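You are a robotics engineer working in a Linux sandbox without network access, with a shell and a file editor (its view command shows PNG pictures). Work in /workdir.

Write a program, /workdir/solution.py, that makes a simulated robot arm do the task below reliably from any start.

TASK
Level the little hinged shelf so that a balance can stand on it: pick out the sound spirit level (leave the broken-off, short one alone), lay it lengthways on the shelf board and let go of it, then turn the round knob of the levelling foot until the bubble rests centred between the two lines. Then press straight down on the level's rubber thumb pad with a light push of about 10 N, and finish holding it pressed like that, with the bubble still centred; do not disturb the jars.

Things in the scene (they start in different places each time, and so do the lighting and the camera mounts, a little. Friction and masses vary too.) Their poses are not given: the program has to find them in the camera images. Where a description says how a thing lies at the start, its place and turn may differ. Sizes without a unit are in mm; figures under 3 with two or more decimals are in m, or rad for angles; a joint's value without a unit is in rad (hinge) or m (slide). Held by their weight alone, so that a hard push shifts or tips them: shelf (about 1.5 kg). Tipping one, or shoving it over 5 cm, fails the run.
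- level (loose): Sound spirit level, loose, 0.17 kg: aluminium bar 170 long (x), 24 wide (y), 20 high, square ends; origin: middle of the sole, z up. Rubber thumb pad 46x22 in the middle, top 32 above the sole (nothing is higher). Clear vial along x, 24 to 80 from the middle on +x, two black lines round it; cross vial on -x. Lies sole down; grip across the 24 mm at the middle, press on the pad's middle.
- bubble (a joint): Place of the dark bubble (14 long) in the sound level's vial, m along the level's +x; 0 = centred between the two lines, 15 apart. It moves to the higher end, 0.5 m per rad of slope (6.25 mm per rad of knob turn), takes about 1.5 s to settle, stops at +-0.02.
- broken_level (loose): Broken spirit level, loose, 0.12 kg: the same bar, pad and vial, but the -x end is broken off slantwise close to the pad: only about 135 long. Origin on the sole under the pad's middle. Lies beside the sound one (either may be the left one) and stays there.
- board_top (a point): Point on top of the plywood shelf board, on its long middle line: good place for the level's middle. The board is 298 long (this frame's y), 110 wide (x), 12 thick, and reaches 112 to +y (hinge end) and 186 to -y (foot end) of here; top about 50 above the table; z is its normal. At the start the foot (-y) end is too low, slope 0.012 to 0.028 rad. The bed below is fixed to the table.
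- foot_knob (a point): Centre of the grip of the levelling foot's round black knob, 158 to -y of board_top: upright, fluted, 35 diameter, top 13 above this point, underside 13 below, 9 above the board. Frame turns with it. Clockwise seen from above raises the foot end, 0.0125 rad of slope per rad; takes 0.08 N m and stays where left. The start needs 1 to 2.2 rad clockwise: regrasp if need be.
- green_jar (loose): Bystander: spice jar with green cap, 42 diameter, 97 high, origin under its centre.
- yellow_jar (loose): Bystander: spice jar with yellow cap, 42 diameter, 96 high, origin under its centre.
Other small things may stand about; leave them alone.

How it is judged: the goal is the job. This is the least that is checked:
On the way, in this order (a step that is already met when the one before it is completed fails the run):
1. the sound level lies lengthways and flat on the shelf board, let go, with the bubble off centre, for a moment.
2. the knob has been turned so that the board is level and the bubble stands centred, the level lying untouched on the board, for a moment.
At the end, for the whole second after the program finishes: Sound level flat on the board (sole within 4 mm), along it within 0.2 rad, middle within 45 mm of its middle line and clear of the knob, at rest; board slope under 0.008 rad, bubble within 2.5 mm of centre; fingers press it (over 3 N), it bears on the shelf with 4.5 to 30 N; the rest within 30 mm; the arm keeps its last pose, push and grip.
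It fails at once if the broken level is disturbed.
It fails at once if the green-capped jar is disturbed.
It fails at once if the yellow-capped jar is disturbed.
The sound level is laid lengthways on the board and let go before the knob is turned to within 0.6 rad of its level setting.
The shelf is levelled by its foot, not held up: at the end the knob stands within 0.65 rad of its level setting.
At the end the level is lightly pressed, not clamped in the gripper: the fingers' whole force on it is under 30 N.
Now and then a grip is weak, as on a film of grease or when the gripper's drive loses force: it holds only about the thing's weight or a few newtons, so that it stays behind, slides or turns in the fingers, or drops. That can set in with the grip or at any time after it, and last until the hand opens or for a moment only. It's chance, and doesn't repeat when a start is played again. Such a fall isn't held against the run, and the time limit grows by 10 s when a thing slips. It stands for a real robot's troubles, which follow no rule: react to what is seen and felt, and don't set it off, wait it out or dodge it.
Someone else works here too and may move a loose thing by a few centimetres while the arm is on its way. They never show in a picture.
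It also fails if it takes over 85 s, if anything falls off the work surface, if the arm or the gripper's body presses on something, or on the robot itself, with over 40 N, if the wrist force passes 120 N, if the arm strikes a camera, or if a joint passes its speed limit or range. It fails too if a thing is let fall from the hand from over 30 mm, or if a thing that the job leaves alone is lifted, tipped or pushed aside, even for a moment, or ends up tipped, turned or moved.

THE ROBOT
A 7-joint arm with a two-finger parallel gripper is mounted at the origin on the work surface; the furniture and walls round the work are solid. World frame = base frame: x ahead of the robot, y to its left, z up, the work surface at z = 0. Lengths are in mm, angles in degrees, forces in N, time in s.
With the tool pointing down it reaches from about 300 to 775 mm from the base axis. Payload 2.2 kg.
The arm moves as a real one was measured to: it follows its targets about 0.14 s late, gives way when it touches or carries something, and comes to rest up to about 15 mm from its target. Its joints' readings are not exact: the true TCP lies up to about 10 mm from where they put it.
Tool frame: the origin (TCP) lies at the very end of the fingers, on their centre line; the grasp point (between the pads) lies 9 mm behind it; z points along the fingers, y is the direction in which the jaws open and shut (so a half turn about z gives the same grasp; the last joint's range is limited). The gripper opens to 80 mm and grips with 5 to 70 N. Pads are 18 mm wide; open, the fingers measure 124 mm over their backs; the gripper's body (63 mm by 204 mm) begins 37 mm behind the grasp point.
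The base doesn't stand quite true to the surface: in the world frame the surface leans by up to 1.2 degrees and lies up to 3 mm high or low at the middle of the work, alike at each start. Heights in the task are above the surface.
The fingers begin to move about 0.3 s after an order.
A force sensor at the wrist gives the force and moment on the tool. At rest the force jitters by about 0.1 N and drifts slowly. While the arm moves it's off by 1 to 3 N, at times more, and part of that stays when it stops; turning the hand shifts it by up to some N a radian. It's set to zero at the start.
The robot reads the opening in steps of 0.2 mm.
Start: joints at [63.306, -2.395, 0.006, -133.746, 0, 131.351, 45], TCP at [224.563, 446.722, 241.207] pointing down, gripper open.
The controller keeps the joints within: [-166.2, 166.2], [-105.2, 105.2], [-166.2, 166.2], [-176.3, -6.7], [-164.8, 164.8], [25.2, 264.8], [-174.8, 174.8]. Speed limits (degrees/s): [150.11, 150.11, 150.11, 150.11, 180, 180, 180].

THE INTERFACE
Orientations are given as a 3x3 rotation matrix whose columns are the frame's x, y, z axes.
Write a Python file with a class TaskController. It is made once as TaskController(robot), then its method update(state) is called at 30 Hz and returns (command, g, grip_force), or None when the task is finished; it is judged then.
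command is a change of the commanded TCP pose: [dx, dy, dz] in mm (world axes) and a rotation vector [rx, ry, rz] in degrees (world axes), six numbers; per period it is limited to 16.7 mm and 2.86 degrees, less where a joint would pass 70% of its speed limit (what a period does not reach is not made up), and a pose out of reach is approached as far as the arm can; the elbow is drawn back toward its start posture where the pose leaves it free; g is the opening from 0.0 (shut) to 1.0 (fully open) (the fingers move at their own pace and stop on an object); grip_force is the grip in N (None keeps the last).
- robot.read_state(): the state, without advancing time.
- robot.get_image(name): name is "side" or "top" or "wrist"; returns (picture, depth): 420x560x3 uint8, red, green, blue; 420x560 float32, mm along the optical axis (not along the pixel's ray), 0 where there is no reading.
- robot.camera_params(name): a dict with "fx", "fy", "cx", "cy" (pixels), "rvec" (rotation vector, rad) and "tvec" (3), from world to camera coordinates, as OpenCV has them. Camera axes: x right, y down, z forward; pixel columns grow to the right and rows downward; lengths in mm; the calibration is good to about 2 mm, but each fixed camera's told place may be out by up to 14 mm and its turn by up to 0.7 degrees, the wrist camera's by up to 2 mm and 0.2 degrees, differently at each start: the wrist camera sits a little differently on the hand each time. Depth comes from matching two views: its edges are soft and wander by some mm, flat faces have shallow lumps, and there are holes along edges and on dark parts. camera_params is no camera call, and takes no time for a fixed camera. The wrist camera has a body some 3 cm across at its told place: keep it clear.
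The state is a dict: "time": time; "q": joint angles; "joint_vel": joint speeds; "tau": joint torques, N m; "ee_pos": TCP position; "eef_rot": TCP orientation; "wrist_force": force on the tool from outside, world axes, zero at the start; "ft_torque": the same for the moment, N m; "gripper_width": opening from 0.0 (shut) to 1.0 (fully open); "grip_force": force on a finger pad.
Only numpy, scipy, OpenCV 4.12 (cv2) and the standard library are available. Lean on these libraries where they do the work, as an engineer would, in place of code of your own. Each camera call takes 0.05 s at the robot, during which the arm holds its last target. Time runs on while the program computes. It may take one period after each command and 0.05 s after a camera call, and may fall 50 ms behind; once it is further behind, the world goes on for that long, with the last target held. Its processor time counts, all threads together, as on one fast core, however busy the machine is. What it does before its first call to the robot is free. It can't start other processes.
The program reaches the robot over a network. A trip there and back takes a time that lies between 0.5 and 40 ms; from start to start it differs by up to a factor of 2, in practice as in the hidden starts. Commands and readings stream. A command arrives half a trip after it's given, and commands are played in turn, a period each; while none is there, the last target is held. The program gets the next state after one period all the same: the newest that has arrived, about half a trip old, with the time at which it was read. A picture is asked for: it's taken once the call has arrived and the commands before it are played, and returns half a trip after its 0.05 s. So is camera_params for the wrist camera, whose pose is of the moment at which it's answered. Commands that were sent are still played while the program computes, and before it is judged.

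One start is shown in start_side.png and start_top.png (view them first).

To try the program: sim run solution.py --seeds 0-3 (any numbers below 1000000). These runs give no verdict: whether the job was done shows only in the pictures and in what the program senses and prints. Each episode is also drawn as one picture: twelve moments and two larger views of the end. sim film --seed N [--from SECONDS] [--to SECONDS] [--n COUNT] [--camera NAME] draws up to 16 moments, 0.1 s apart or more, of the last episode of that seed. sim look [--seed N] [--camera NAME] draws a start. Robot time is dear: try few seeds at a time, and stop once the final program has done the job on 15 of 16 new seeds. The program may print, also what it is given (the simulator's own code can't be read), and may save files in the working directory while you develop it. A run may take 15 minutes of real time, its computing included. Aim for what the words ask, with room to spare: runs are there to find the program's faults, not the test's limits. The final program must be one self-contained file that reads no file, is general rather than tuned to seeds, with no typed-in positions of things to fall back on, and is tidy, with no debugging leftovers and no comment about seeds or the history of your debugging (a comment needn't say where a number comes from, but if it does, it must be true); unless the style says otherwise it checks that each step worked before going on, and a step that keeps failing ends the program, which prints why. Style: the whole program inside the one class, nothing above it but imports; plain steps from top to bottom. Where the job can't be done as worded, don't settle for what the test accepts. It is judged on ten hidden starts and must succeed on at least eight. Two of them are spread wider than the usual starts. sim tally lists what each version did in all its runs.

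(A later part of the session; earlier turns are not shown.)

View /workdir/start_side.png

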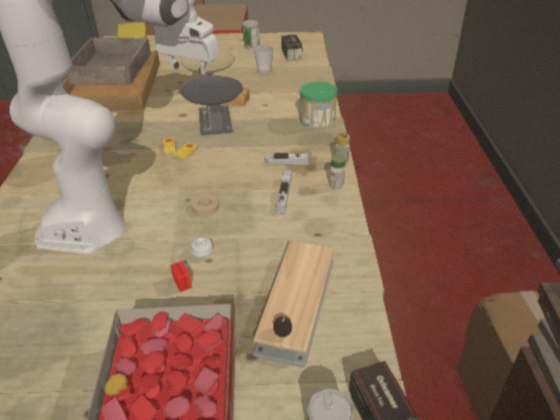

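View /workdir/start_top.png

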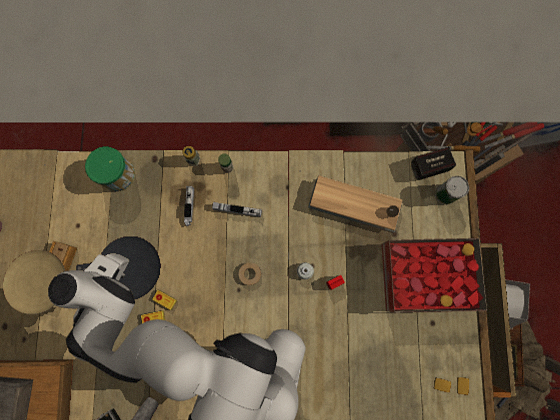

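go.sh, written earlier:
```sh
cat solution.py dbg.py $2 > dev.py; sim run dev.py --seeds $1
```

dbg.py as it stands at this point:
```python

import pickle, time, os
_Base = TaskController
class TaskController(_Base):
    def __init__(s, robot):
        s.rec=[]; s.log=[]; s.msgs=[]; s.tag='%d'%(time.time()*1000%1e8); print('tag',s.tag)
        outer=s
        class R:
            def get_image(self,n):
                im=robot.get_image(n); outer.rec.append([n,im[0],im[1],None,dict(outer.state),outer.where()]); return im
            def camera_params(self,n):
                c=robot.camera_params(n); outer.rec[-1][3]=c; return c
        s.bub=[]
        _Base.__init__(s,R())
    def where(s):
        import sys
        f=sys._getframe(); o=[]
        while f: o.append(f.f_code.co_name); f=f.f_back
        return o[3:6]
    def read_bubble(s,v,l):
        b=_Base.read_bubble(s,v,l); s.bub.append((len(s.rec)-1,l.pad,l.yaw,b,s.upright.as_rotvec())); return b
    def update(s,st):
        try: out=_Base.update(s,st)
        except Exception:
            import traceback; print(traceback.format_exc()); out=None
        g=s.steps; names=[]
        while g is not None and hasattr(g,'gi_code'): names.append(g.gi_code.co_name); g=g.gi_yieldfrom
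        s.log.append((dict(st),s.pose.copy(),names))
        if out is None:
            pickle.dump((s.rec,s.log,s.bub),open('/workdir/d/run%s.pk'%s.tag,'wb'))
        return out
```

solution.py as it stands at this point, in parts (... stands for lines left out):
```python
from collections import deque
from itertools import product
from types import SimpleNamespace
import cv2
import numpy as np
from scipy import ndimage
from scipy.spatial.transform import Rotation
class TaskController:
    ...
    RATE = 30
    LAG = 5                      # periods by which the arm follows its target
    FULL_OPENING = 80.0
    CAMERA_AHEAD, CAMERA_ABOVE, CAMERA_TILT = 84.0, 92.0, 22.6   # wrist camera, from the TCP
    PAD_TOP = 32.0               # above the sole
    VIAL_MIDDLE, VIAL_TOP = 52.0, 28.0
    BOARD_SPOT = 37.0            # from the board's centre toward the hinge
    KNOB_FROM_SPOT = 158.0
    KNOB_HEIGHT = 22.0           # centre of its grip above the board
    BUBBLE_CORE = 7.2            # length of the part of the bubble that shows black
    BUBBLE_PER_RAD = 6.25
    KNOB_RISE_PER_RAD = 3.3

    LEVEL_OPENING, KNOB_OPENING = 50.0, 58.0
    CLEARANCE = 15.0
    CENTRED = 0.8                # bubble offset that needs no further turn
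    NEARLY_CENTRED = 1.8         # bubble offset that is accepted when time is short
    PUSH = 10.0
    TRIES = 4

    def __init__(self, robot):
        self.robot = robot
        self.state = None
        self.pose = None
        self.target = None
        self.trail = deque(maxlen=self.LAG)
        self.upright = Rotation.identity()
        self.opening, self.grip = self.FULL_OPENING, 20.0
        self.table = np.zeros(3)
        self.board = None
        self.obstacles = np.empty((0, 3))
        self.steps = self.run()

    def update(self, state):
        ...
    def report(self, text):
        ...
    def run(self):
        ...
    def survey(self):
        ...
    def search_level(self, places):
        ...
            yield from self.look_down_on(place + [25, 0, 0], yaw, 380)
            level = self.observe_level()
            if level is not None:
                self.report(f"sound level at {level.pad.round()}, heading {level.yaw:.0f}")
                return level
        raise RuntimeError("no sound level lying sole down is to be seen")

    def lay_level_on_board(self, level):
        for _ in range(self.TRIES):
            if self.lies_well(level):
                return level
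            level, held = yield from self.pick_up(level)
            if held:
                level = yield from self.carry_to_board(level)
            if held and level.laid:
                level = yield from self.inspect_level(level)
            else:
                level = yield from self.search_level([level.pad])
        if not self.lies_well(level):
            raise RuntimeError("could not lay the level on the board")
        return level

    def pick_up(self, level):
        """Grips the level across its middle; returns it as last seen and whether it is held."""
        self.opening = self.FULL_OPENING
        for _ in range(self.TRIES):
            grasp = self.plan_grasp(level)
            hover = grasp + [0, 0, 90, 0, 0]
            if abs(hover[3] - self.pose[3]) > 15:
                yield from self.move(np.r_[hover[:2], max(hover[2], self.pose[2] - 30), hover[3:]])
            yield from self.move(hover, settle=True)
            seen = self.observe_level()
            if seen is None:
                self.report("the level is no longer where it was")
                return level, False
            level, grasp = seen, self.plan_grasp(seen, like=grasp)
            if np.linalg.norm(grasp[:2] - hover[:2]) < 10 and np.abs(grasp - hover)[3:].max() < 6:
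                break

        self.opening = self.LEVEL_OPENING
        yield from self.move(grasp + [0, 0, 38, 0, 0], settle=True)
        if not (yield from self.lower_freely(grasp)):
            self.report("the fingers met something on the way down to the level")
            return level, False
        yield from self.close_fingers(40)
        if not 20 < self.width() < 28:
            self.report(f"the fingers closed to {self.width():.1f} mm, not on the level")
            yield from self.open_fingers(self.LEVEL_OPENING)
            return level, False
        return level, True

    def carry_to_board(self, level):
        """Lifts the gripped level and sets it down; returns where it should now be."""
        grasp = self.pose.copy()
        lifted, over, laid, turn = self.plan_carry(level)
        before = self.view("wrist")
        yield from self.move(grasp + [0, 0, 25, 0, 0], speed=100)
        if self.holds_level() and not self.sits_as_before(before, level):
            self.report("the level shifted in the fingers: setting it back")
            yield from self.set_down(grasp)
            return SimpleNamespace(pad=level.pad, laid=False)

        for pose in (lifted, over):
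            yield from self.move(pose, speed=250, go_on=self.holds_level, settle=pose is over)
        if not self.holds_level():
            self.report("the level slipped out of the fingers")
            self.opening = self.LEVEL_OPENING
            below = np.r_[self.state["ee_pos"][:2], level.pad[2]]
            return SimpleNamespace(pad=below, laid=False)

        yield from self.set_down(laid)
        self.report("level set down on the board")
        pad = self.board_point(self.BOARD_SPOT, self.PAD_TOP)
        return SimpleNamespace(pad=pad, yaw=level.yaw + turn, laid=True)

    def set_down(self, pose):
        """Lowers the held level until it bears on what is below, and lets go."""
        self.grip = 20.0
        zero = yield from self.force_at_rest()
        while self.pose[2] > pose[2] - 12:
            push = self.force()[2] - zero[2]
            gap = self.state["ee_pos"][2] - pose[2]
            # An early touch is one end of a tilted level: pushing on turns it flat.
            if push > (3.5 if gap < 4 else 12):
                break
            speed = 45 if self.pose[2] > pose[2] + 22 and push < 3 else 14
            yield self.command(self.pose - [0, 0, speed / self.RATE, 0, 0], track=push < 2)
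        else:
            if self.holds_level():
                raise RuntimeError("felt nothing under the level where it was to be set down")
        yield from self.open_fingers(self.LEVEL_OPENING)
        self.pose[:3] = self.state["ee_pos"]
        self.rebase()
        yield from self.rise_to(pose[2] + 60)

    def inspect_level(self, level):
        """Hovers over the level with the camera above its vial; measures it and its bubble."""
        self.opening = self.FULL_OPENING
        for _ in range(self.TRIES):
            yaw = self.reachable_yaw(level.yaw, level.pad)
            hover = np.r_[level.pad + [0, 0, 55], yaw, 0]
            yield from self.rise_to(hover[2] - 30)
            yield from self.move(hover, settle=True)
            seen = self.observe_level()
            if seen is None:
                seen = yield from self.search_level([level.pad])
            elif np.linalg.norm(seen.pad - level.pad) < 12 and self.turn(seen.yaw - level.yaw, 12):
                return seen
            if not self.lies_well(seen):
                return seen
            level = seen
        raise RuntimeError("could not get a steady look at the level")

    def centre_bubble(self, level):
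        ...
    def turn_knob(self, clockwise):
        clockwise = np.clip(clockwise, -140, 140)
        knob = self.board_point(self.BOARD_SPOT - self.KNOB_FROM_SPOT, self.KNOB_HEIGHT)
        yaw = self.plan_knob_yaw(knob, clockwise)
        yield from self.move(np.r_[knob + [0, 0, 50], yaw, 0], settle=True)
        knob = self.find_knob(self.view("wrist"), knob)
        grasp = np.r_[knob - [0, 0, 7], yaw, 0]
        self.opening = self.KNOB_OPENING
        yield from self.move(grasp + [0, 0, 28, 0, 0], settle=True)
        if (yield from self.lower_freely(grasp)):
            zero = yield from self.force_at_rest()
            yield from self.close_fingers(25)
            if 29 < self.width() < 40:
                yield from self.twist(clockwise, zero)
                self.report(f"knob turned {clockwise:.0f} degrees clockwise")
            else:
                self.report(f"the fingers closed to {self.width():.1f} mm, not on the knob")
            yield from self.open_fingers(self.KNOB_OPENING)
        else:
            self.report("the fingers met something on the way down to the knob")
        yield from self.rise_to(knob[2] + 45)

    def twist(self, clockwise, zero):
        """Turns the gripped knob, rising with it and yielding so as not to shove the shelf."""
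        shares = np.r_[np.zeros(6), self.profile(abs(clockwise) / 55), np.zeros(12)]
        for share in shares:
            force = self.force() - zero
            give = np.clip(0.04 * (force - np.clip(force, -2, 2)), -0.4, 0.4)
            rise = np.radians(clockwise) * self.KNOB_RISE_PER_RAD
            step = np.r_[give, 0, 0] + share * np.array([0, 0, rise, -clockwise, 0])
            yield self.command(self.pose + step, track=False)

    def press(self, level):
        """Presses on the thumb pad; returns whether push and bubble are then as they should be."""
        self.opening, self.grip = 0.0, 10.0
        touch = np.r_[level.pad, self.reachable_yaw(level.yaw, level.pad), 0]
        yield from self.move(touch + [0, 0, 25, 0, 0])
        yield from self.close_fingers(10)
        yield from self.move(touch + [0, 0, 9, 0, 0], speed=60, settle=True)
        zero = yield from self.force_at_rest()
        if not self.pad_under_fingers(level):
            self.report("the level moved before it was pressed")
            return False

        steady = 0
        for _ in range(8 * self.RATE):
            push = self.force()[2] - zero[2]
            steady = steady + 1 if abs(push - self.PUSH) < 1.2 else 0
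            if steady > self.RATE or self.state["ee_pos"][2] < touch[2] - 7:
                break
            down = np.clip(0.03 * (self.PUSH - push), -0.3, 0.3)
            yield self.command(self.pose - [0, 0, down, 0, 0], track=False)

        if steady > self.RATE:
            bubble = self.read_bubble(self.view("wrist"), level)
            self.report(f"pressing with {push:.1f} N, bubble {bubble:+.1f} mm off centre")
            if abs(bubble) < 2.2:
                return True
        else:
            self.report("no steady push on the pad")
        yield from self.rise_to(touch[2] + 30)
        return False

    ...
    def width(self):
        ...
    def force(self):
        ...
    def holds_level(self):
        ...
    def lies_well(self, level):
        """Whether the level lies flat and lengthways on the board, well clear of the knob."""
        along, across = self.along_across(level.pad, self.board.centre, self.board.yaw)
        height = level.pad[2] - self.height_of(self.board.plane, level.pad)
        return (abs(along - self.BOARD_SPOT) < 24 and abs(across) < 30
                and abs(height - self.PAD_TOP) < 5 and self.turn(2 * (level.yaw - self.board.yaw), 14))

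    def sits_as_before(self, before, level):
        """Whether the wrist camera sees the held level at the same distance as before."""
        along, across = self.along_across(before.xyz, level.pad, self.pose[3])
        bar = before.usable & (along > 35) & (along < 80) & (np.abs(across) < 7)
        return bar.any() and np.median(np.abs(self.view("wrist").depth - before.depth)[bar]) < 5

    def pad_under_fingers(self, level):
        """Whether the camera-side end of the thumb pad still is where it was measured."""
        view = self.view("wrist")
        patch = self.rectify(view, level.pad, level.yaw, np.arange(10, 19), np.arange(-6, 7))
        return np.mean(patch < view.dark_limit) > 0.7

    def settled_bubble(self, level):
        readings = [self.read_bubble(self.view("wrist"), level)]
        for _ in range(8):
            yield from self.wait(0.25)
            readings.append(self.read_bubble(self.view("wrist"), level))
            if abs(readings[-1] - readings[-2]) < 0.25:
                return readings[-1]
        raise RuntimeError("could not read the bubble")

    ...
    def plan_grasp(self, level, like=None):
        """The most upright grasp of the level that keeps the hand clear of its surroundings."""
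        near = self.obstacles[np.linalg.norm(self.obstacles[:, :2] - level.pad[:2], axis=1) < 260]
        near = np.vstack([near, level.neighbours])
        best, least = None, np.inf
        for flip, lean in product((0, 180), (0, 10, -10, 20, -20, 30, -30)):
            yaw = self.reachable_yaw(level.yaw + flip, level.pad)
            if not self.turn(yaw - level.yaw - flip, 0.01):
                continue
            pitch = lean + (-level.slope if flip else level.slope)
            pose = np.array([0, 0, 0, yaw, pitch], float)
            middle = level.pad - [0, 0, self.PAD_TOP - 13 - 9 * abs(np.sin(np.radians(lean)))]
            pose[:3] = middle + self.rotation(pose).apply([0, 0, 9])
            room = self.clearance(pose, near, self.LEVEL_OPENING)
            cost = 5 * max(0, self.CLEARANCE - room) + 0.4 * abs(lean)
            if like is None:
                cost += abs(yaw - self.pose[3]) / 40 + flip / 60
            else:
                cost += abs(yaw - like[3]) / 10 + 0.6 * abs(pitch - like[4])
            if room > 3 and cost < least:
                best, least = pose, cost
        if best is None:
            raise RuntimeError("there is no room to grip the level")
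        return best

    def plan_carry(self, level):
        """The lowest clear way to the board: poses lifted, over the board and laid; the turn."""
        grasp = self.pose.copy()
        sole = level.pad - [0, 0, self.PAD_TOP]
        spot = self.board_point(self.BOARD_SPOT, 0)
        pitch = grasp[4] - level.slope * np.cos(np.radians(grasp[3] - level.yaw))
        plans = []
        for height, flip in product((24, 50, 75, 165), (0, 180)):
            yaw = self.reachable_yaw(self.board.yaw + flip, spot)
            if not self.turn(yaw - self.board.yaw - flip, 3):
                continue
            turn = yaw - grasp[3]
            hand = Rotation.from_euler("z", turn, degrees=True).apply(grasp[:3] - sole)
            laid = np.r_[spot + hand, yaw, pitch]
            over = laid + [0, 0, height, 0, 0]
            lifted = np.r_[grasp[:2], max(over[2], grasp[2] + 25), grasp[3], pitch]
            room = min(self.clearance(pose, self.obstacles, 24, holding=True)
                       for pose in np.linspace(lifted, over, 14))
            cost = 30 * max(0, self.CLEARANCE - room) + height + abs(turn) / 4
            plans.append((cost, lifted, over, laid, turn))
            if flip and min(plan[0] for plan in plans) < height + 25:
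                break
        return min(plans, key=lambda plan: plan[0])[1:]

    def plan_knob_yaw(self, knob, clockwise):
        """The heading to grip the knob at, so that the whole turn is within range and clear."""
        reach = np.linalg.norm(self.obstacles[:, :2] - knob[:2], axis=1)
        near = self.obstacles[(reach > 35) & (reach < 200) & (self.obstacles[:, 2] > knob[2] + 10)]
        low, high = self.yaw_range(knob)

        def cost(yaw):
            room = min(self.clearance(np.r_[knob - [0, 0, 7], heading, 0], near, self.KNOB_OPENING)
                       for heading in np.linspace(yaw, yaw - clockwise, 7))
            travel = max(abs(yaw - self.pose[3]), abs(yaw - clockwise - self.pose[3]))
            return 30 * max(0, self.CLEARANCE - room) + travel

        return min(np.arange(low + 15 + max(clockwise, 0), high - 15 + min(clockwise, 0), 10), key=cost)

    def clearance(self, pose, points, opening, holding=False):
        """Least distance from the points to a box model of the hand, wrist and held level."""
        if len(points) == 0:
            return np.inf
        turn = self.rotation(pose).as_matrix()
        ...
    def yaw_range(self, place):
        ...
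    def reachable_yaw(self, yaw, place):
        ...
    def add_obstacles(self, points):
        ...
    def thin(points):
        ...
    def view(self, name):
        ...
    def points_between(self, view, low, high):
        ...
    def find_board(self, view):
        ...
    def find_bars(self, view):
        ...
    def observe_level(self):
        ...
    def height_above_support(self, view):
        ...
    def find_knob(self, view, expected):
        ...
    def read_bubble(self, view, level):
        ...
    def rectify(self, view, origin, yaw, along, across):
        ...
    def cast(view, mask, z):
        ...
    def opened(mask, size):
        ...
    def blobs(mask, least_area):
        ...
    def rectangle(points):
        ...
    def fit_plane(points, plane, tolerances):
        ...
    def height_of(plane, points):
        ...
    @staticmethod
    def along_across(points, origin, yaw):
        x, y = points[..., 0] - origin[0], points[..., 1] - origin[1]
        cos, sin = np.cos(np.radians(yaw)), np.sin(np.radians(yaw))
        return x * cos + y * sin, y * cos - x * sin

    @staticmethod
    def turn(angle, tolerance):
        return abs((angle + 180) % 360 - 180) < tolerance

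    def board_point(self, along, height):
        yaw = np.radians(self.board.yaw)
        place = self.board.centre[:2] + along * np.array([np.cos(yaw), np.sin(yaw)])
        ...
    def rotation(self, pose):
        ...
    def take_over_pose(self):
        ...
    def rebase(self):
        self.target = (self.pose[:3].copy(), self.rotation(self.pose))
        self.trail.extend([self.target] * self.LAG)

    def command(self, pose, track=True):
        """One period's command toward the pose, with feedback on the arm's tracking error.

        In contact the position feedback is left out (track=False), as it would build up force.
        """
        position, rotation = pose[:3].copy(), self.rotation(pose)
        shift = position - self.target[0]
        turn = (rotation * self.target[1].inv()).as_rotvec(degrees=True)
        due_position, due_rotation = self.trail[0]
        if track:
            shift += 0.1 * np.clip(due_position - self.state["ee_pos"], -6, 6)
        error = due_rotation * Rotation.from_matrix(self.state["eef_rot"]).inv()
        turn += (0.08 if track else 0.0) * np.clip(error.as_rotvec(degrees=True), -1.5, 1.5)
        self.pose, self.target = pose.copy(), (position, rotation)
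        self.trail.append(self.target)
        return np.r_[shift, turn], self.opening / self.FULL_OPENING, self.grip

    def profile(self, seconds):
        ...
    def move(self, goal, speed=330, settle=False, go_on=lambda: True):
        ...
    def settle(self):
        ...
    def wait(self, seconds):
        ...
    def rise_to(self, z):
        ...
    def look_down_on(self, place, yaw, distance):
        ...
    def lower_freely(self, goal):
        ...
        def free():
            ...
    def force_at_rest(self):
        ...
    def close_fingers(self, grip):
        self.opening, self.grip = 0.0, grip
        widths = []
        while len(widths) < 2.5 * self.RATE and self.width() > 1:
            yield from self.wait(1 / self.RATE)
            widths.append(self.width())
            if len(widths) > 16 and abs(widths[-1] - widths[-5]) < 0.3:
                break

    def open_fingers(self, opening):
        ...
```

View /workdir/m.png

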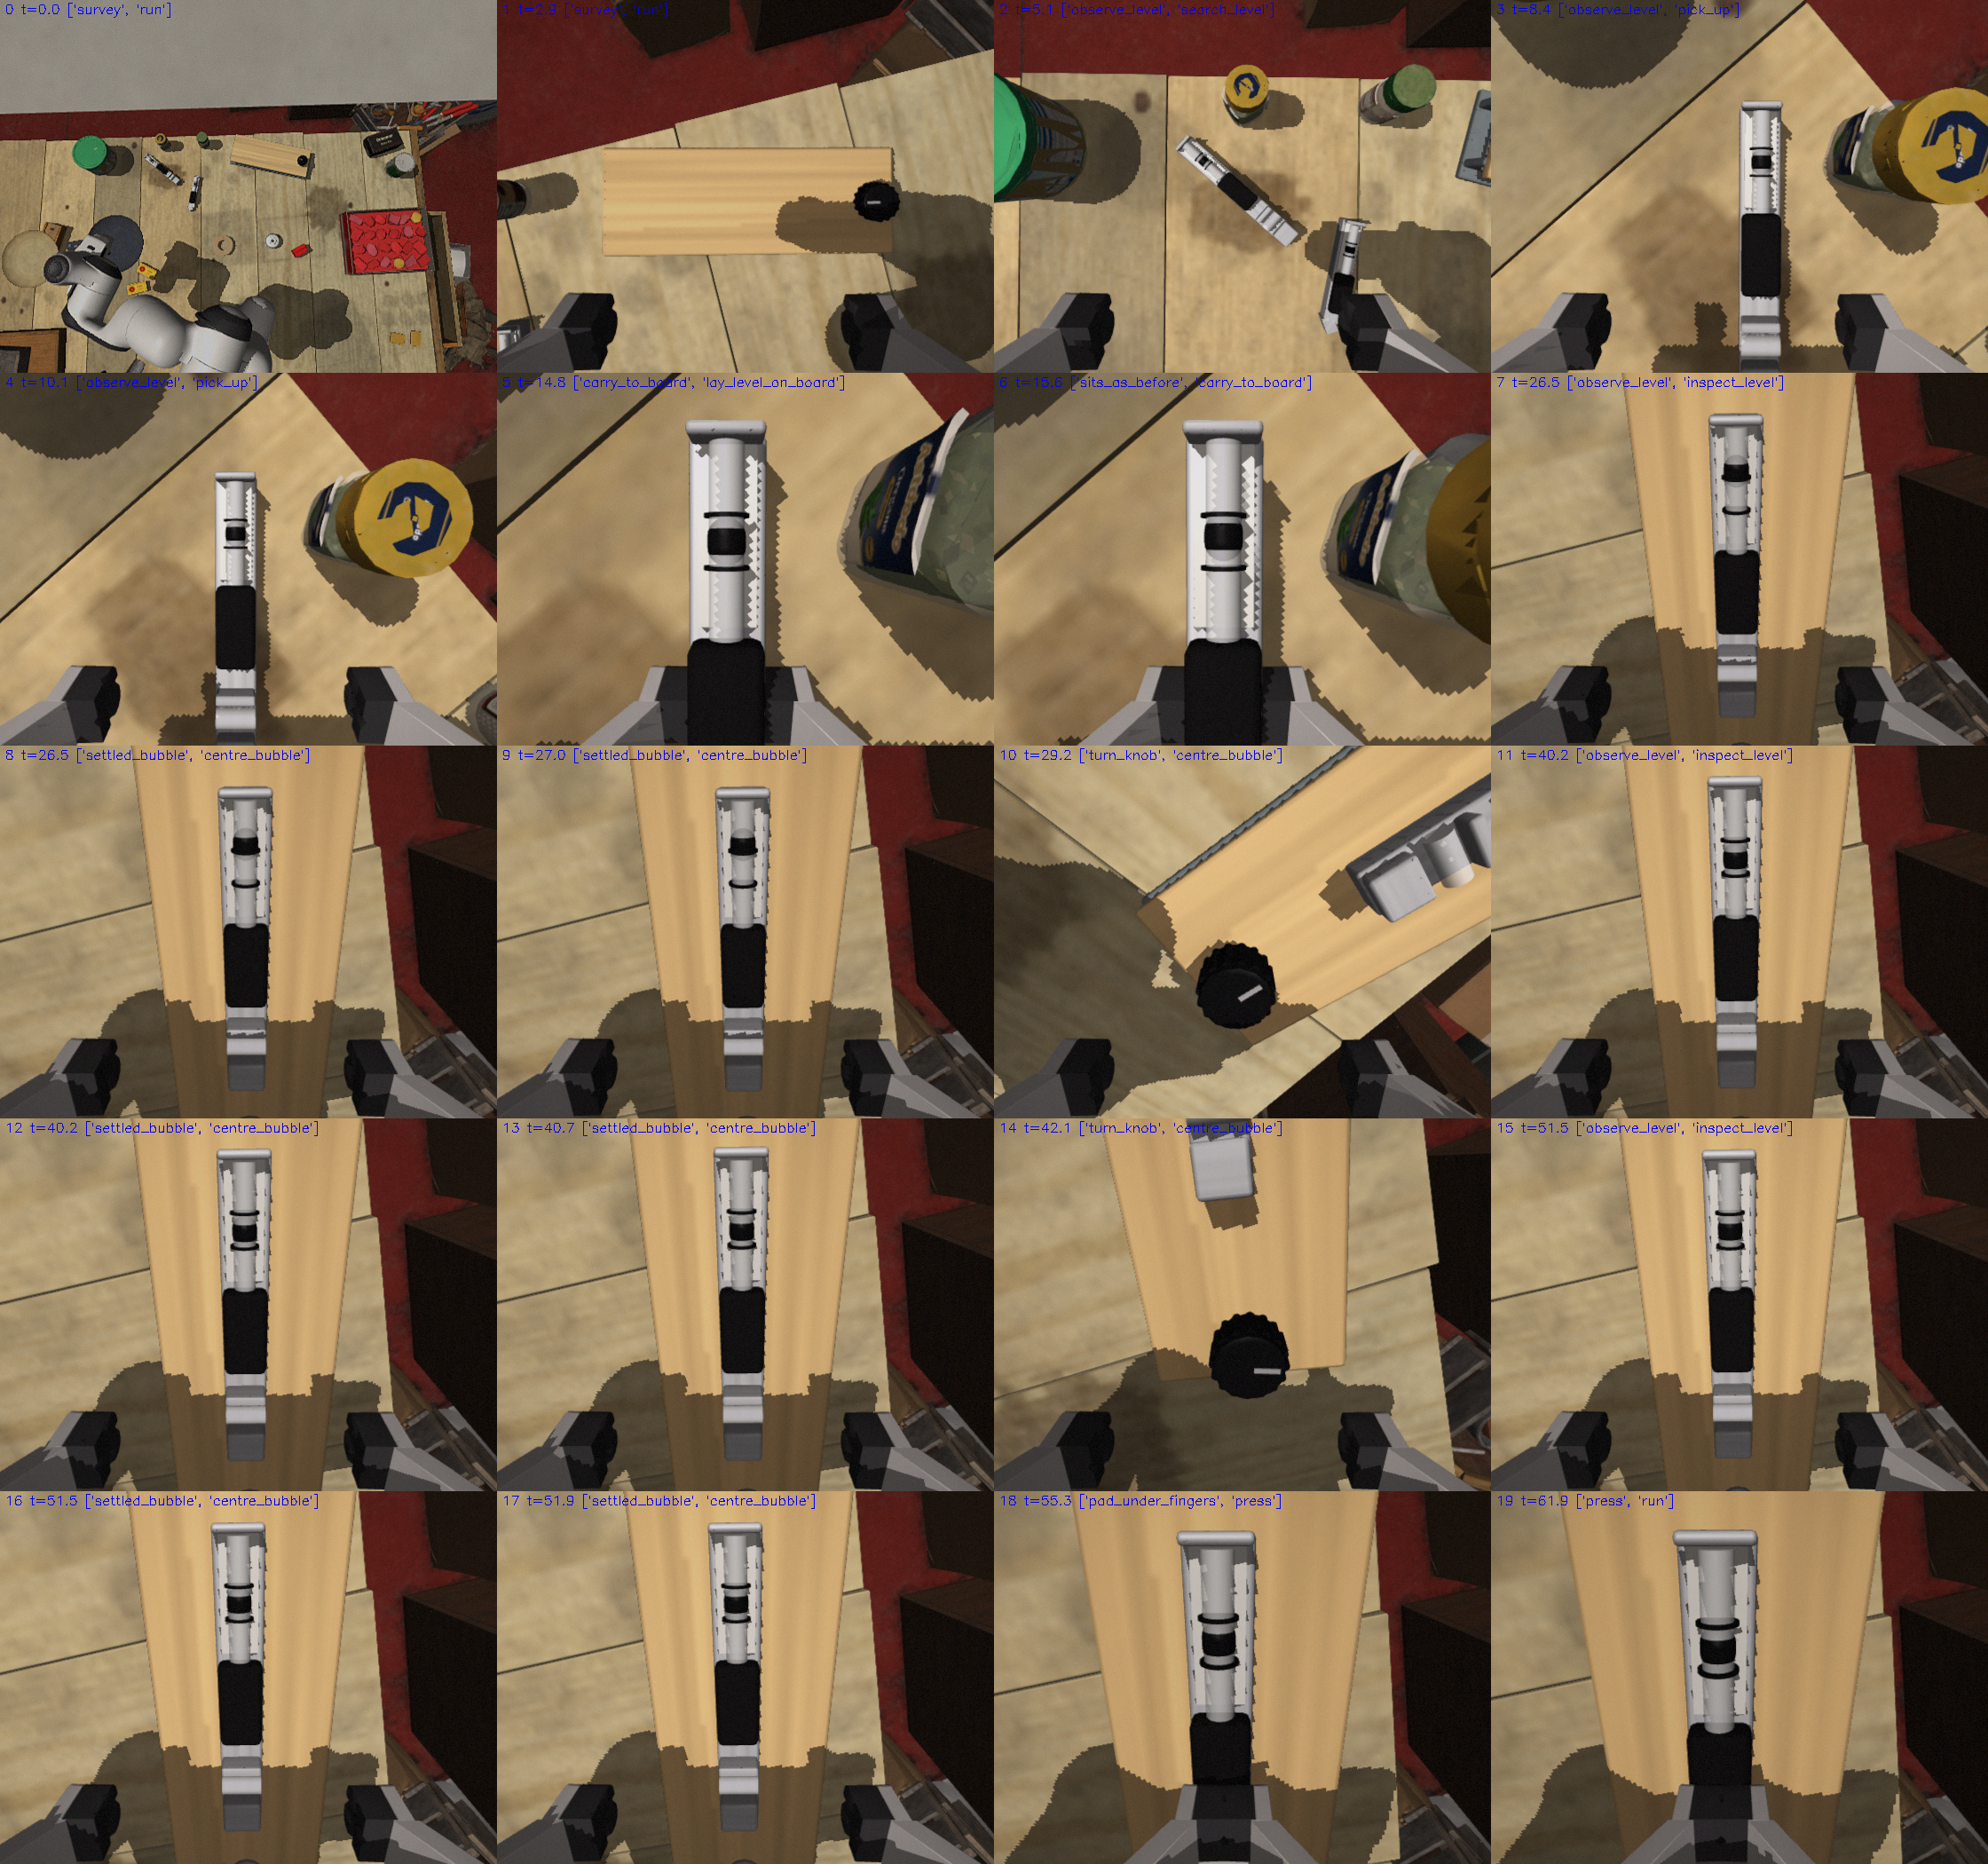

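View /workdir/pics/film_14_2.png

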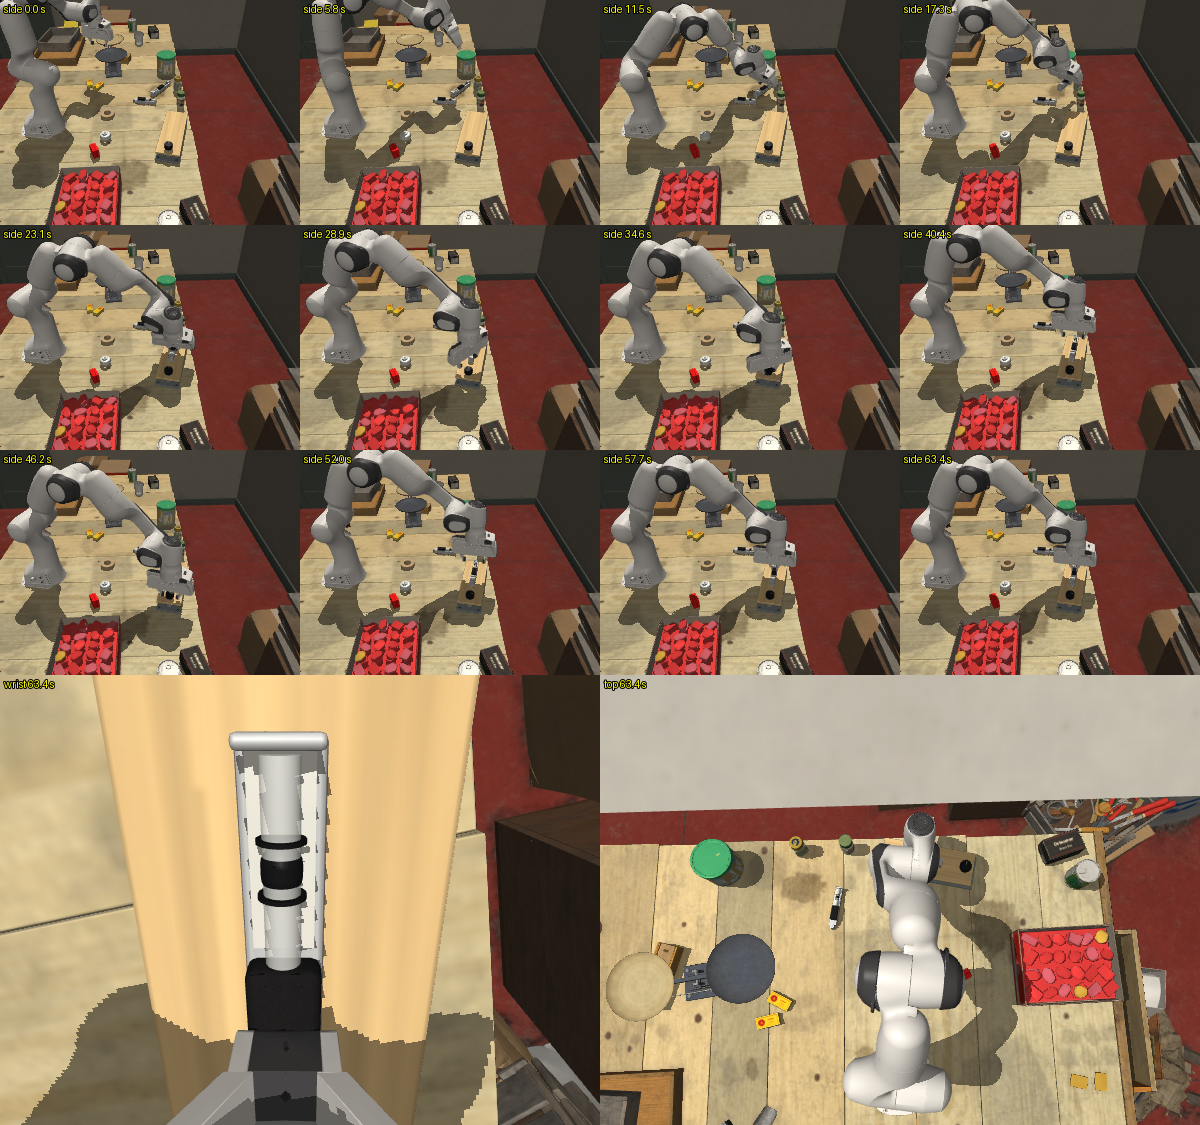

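```bash
cd /workdir; cat > ed.py <<'E'
s=open('solution.py').read()
def rep(a,b):
    global s
    assert s.count(a)==1,a
    s=s.replace(a,b)
def between(a,b,new):
    global s
    i=s.index(a); j=s.index(b,i); s=s[:i]+new+s[j:]
def save(): open('solution.py','w').write(s)
E
python3 - <<'E'
exec(open('ed.py').read())
s=s.replace("self.turn(","self.is_near_zero(")
rep("    def turn(angle, tolerance):","    def is_near_zero(angle, tolerance):")
rep("CENTRED = 0.8 ","CENTRED = 1.0 ")
rep("        self.board = None\n","        self.board = None\n        self.knob_left_at = None\n")
rep("        self.upright = Rotation.identity()\n","        self.last_error = np.zeros(3)\n        self.upright = Rotation.identity()\n")
rep('''            shift += 0.1 * np.clip(due_position - self.state["ee_pos"], -6, 6)
''','''            error = np.clip(due_position - self.state["ee_pos"], -6, 6)
            error = self.last_error + 0.5 * (error - self.last_error)
            slow = np.linalg.norm(position - due_position) < 20
            shift += 0.5 * (error - self.last_error) + (0.08 if slow else 0.02) * error
            self.last_error = error
''')
rep('''        error = due_rotation * Rotation.from_matrix(self.state["eef_rot"]).inv()
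        turn += (0.08 if track else 0.0) * np.clip(error.as_rotvec(degrees=True), -1.5, 1.5)
''','''            askew = due_rotation * Rotation.from_matrix(self.state["eef_rot"]).inv()
            turn += (0.06 if slow else 0.02) * np.clip(askew.as_rotvec(degrees=True), -1.5, 1.5)
''')
rep("In contact the position feedback","In contact the feedback")
between("    def lay_level_on_board","    def set_down",'''    def lay_level_on_board(self, level):
        """Picks and places until the level is seen lying properly on the board."""
        for _ in range(self.TRIES):
            if self.lies_well(level):
                return level
            level, gripped = yield from self.grip_level(level)
            if gripped and (yield from self.carry_to_board(level)):
                level = yield from self.inspect_level(level)
            else:
                level = yield from self.search_level([level.pad])
        if not self.lies_well(level):
            raise RuntimeError("could not lay the level on the board")
        return level

    def grip_level(self, level):
        """Grips the level across its middle; returns it as last seen and whether it is held."""
        grasp = self.plan_grasp(level)
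        for _ in range(self.TRIES):
            self.opening = self.FULL_OPENING
            hover = grasp + [0, 0, 90, 0, 0]
            if abs(hover[3] - self.pose[3]) > 15:
                yield from self.move(np.r_[hover[:2], max(hover[2], self.pose[2] - 30), hover[3:]])
            yield from self.move(hover)
            yield from self.wait(0.4)
            seen = self.observe_level()
            if seen is None:
                break
            level, grasp = seen, self.plan_grasp(seen, like=grasp)
            if np.linalg.norm(grasp[:2] - hover[:2]) > 12 or np.abs(grasp - hover)[3:].max() > 6:
                continue

            self.opening = self.LEVEL_OPENING
            yield from self.move(grasp + [0, 0, 38, 0, 0], speed=100, settle=True)
            if not self.pad_in_place(level):
                continue
            if not (yield from self.lower_freely(grasp)):
                self.report("the fingers met something on the way down to the level")
                continue
            yield from self.close_fingers(40)
            if 20 < self.width() < 28:
                return level, True
            self.report(f"the fingers closed to {self.width():.1f} mm, not on the level")
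            yield from self.open_fingers(self.LEVEL_OPENING)
            yield from self.rise_to(grasp[2] + 60)
        self.report("the level is not where it was seen")
        return level, False

    def carry_to_board(self, level):
        """Carries the level to the board; returns whether it got there, and updates its place."""
        grasp = self.pose.copy()
        lifted, over, laid = self.plan_carry(level)
        before = self.view("wrist")
        yield from self.move(grasp + [0, 0, 25, 0, 0], speed=70)
        if self.holds_level() and not self.sits_as_before(before, level):
            self.report("the level shifted in the fingers: setting it back")
            yield from self.set_down(grasp)
            return False

        yield from self.move(lifted, speed=150, go_on=self.holds_level)
        yield from self.move(over, speed=250, go_on=self.holds_level, settle=True)
        if not self.holds_level():
            self.report("the level slipped out of the fingers")
            level.pad[:2] = self.state["ee_pos"][:2]
            return False

        yield from self.set_down(laid)
        self.report("level set down on the board")
        level.pad = self.board_point(self.BOARD_SPOT, self.PAD_TOP)
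        level.yaw += laid[3] - grasp[3]
        return True

''')
rep("        while self.pose[2] > pose[2] - 12:","        while self.holds_level():")
rep('''            speed = 45 if self.pose[2] > pose[2] + 22 and push < 3 else 14
''','''            if gap < -10 or self.pose[2] < pose[2] - 30:
                raise RuntimeError("felt nothing under the level where it was to be set down")
            speed = 55 if self.pose[2] > pose[2] + 12 and push < 3 else 16
''')
rep('''        else:
            if self.holds_level():
                raise RuntimeError("felt nothing under the level where it was to be set down")
''','')
rep('''            yield from self.move(hover, settle=True)
            seen = self.observe_level()
            if seen is None:
                seen''','''            yield from self.move(hover)
            yield from self.wait(0.5)
            seen = self.observe_level()
            if seen is None:
                seen''')
rep('''        yield from self.move(np.r_[knob + [0, 0, 50], yaw, 0], settle=True)
''','''        yield from self.move(np.r_[knob + [0, 0, 50], yaw, 0], speed=250)
        yield from self.wait(0.6)
''')
rep("self.move(grasp + [0, 0, 28, 0, 0], settle=True)","self.move(grasp + [0, 0, 28, 0, 0], speed=80, settle=True)")
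rep('''                self.report(f"knob turned''','''                self.knob_left_at = self.pose[3]
                self.report(f"knob turned''')
rep('''        return min(np.arange(low + 15 + max(clockwise, 0), high - 15 + min(clockwise, 0), 10), key=cost)
''','''        # Closing on the flutes nudges the knob, unless it is gripped as it was last let go.
        low, high = low + max(clockwise, 0), high + min(clockwise, 0)
        if self.knob_left_at is not None and low < self.knob_left_at < high and abs(clockwise) < 30:
            return self.knob_left_at
        return min(np.arange(low + 20, high - 20, 10), key=cost)
''')
rep('''        yield from self.move(touch + [0, 0, 25, 0, 0])
        yield from self.close_fingers(10)
        yield from self.move(touch + [0, 0, 9, 0, 0], speed=60, settle=True)
''','''        yield from self.move(touch + [0, 0, 9, 0, 0], speed=50, settle=True)
        yield from self.close_fingers(10)
''')
rep("self.pad_under_fingers(level)","self.pad_in_place(level)")
between("            push = self.force()[2] - zero[2]\n            steady","        if steady > self.RATE:\n",'''            force = self.force() - zero
            push = force[2]
            steady = steady + 1 if abs(push - self.PUSH) < 1.2 else 0
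            if steady > self.RATE or self.state["ee_pos"][2] < touch[2] - 7:
                break
            # Yielding sideways keeps the push straight down.
            aside = np.clip(0.08 * force[:2], -0.3, 0.3) if push > 2 else np.zeros(2)
            down = np.clip(0.08 * (self.PUSH - push), -0.5, 0.5)
            yield self.command(self.pose + np.r_[aside, -down, 0, 0], track=False)

''')
between("    def pad_under_fingers","    def settled_bubble",'''    def pad_in_place(self, level):
        """Whether the camera-side end of the thumb pad still is where it was measured."""
        view = self.view("wrist")
        black = self.rectify(view, level.pad, self.pose[3], np.arange(44), np.arange(-6, 7)) < view.dark_limit
        return black[:, 10:19].mean() > 0.7 and black[:, 36:42].mean() < 0.5

''')
rep("poses lifted, over the board and laid; the turn.","the poses lifted, over the board and laid.")
rep("plans.append((cost, lifted, over, laid, turn))","plans.append((cost, lifted, over, laid))")
rep("        while len(widths) < 2.5 * self.RATE and self.width() > 1:","        while len(widths) < 2.5 * self.RATE and self.width() > 1.5:")
rep('''        for flip, lean in product((0, 180), (0, 10, -10, 20, -20, 30, -30)):''','''        for flip, lean, higher in product((0, 180), (0, 10, -10, 20, -20, 30, -30), (0, 5)):''')
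rep('''self.PAD_TOP - 13 - 9 * abs(np.sin(np.radians(lean)))]''','''self.PAD_TOP - 13 - higher - 9 * abs(np.sin(np.radians(lean)))]''')
rep("+ 0.4 * abs(lean)","+ 0.4 * abs(lean) + higher")
save()
s=open('dbg.py').read()
rep("    def update(s,st):",'''    def plan_grasp(s,level,like=None):
        g=_Base.plan_grasp(s,level,like)
        print('   grasp',g.round(1),'room %.1f'%s.clearance(g,np.vstack([s.obstacles,level.neighbours]),50),'slope',level.slope,'pad h %.1f'%(level.pad[2]-s.height_of(s.table,level.pad))); return g
    def plan_carry(s,level):
        p=_Base.plan_carry(s,level)
        print('   carry',p[1].round(),'h',round(p[1][2]-p[2][2]),'room %.1f'%min(s.clearance(q,s.obstacles,24,True) for q in np.linspace(p[0],p[1],14))); return p
    def update(s,st):''')
open('dbg.py','w').write(s)
E
sh go.sh 0; sh go.sh 5-7
```

```text
seed 0: ran (8.69 s, 0.21 s of it while the program computed)
  peaks (forces smoothed over 0.04 s; joint_speed as a share of its limit): {'wrist_N': 2.02, 'joint_speed': 0.47}
  printed:
    tag 19889944
      2.9 s  shelf at [ 598. -129.   43.], heading 73
      5.6 s  sound level at [472. 439.  27.], heading 190
       grasp [467.8 437.8   9.9  10.2 -30. ] room 4.5 slope -0.0 pad h 32.0
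      7.3 s  stopped: there is no room to grip the level
seed 0 drawn, picture: /workdir/pics/film_15_0.png
1 run
seed 5: ran (43.16 s, 0.58 s of it while the program computed)
  peaks (forces smoothed over 0.04 s; joint_speed as a share of its limit): {'wrist_N': 14.72, 'joint_speed': 0.59}
  printed:
    tag 19901037
      2.6 s  shelf at [ 451. -102.   44.], heading 82
      4.3 s  sound level at [553.  93.  26.], heading 116
       grasp [555.2  89.3   8.6 116.2 -30. ] room 13.1 slope 0.0 pad h 32.1
       grasp [556.3  86.3   9.7 116.3 -30. ] room 12.3 slope 0.0 pad h 32.3
       carry [456. -70.  86.  82. -30.] h 24 room 31.6
     20.4 s  level set down on the board
     22.2 s  bubble +12.2 mm off centre
     32.1 s  knob turned 112 degrees clockwise
     35.5 s  bubble -0.2 mm off centre
     41.7 s  pressing with 10.0 N, bubble -0.2 mm off centre
     41.7 s  done
seed 6: ran (42.35 s, 0.68 s of it while the program computed)
  peaks (forces smoothed over 0.04 s; joint_speed as a share of its limit): {'wrist_N': 14.86, 'joint_speed': 0.57}
  printed:
    tag 19901147
      2.9 s  shelf at [ 457. -168.   46.], heading 84
      4.6 s  sound level at [536.  72.  29.], heading 115
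       grasp [536.2  72.4   0.6 115.2   0. ] room 18.0 slope 0.0 pad h 32.0
       grasp [539.7  71.1   1.8 115.3   0. ] room 17.4 slope 0.0 pad h 32.2
       carry [ 461. -131.   75.   84.    0.] h 24 room 19.1
     18.8 s  level set down on the board
     20.3 s  bubble +13.2 mm off centre
     30.1 s  knob turned 121 degrees clockwise
     34.2 s  bubble -0.0 mm off centre
     40.9 s  pressing with 10.0 N, bubble -0.0 mm off centre
     40.9 s  done
seed 7: ran (6.56 s, 0.07 s of it while the program computed)
  peaks (forces smoothed over 0.04 s; joint_speed as a share of its limit): {'wrist_N': 2.0, 'joint_speed': 0.26}
  printed:
    tag 19900953
      2.8 s  shelf at [553. -97.  44.], heading 80
    Traceback (most recent call last):
      File "/workdir/dev.py", line 808, in update
        try: out=_Base.update(s,st)
                 ~~~~~~~~~~~~^^^^^^
      File "/workdir/dev.py", line 59, in update
        return next(self.steps, None)
      File "/workdir/dev.py", line 72, in run
        level = yield from self.search_level(places)
                ^^^^^^^^^^^^^^^^^^^^^^^^^^^^^^^^^^^^
      File "/workdir/dev.py", line 109, in search_level
        level = self.observe_level()
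      File "/workdir/dev.py", line 547, in observe_level
        ahead, behind = (np.percentile(values[(np.abs(across) < 4) & (np.abs(along - at) < 19)], 8)
        ^^^^^^^^^^^^^
      File "/workdir/dev.py", line 547, in <genexpr>
        ahead, behind = (np.percentile(values[(np.abs(across) < 4) & (np.abs(along - at) < 19)], 8)
                         ~~~~~~~~~~~~~^^^^^^^^^^^^^^^^^^^^^^^^^^^^^^^^^^^^^^^^^^^^^^^^^^^^^^^^^^^^^
    IndexError: index 0 is out of bounds for axis 0 with size 0
seed 5 drawn, picture: /workdir/pics/film_18_5.png
seed 6 drawn, picture: /workdir/pics/film_18_6.png
seed 7 drawn, picture: /workdir/pics/film_18_7.png
3 run
```

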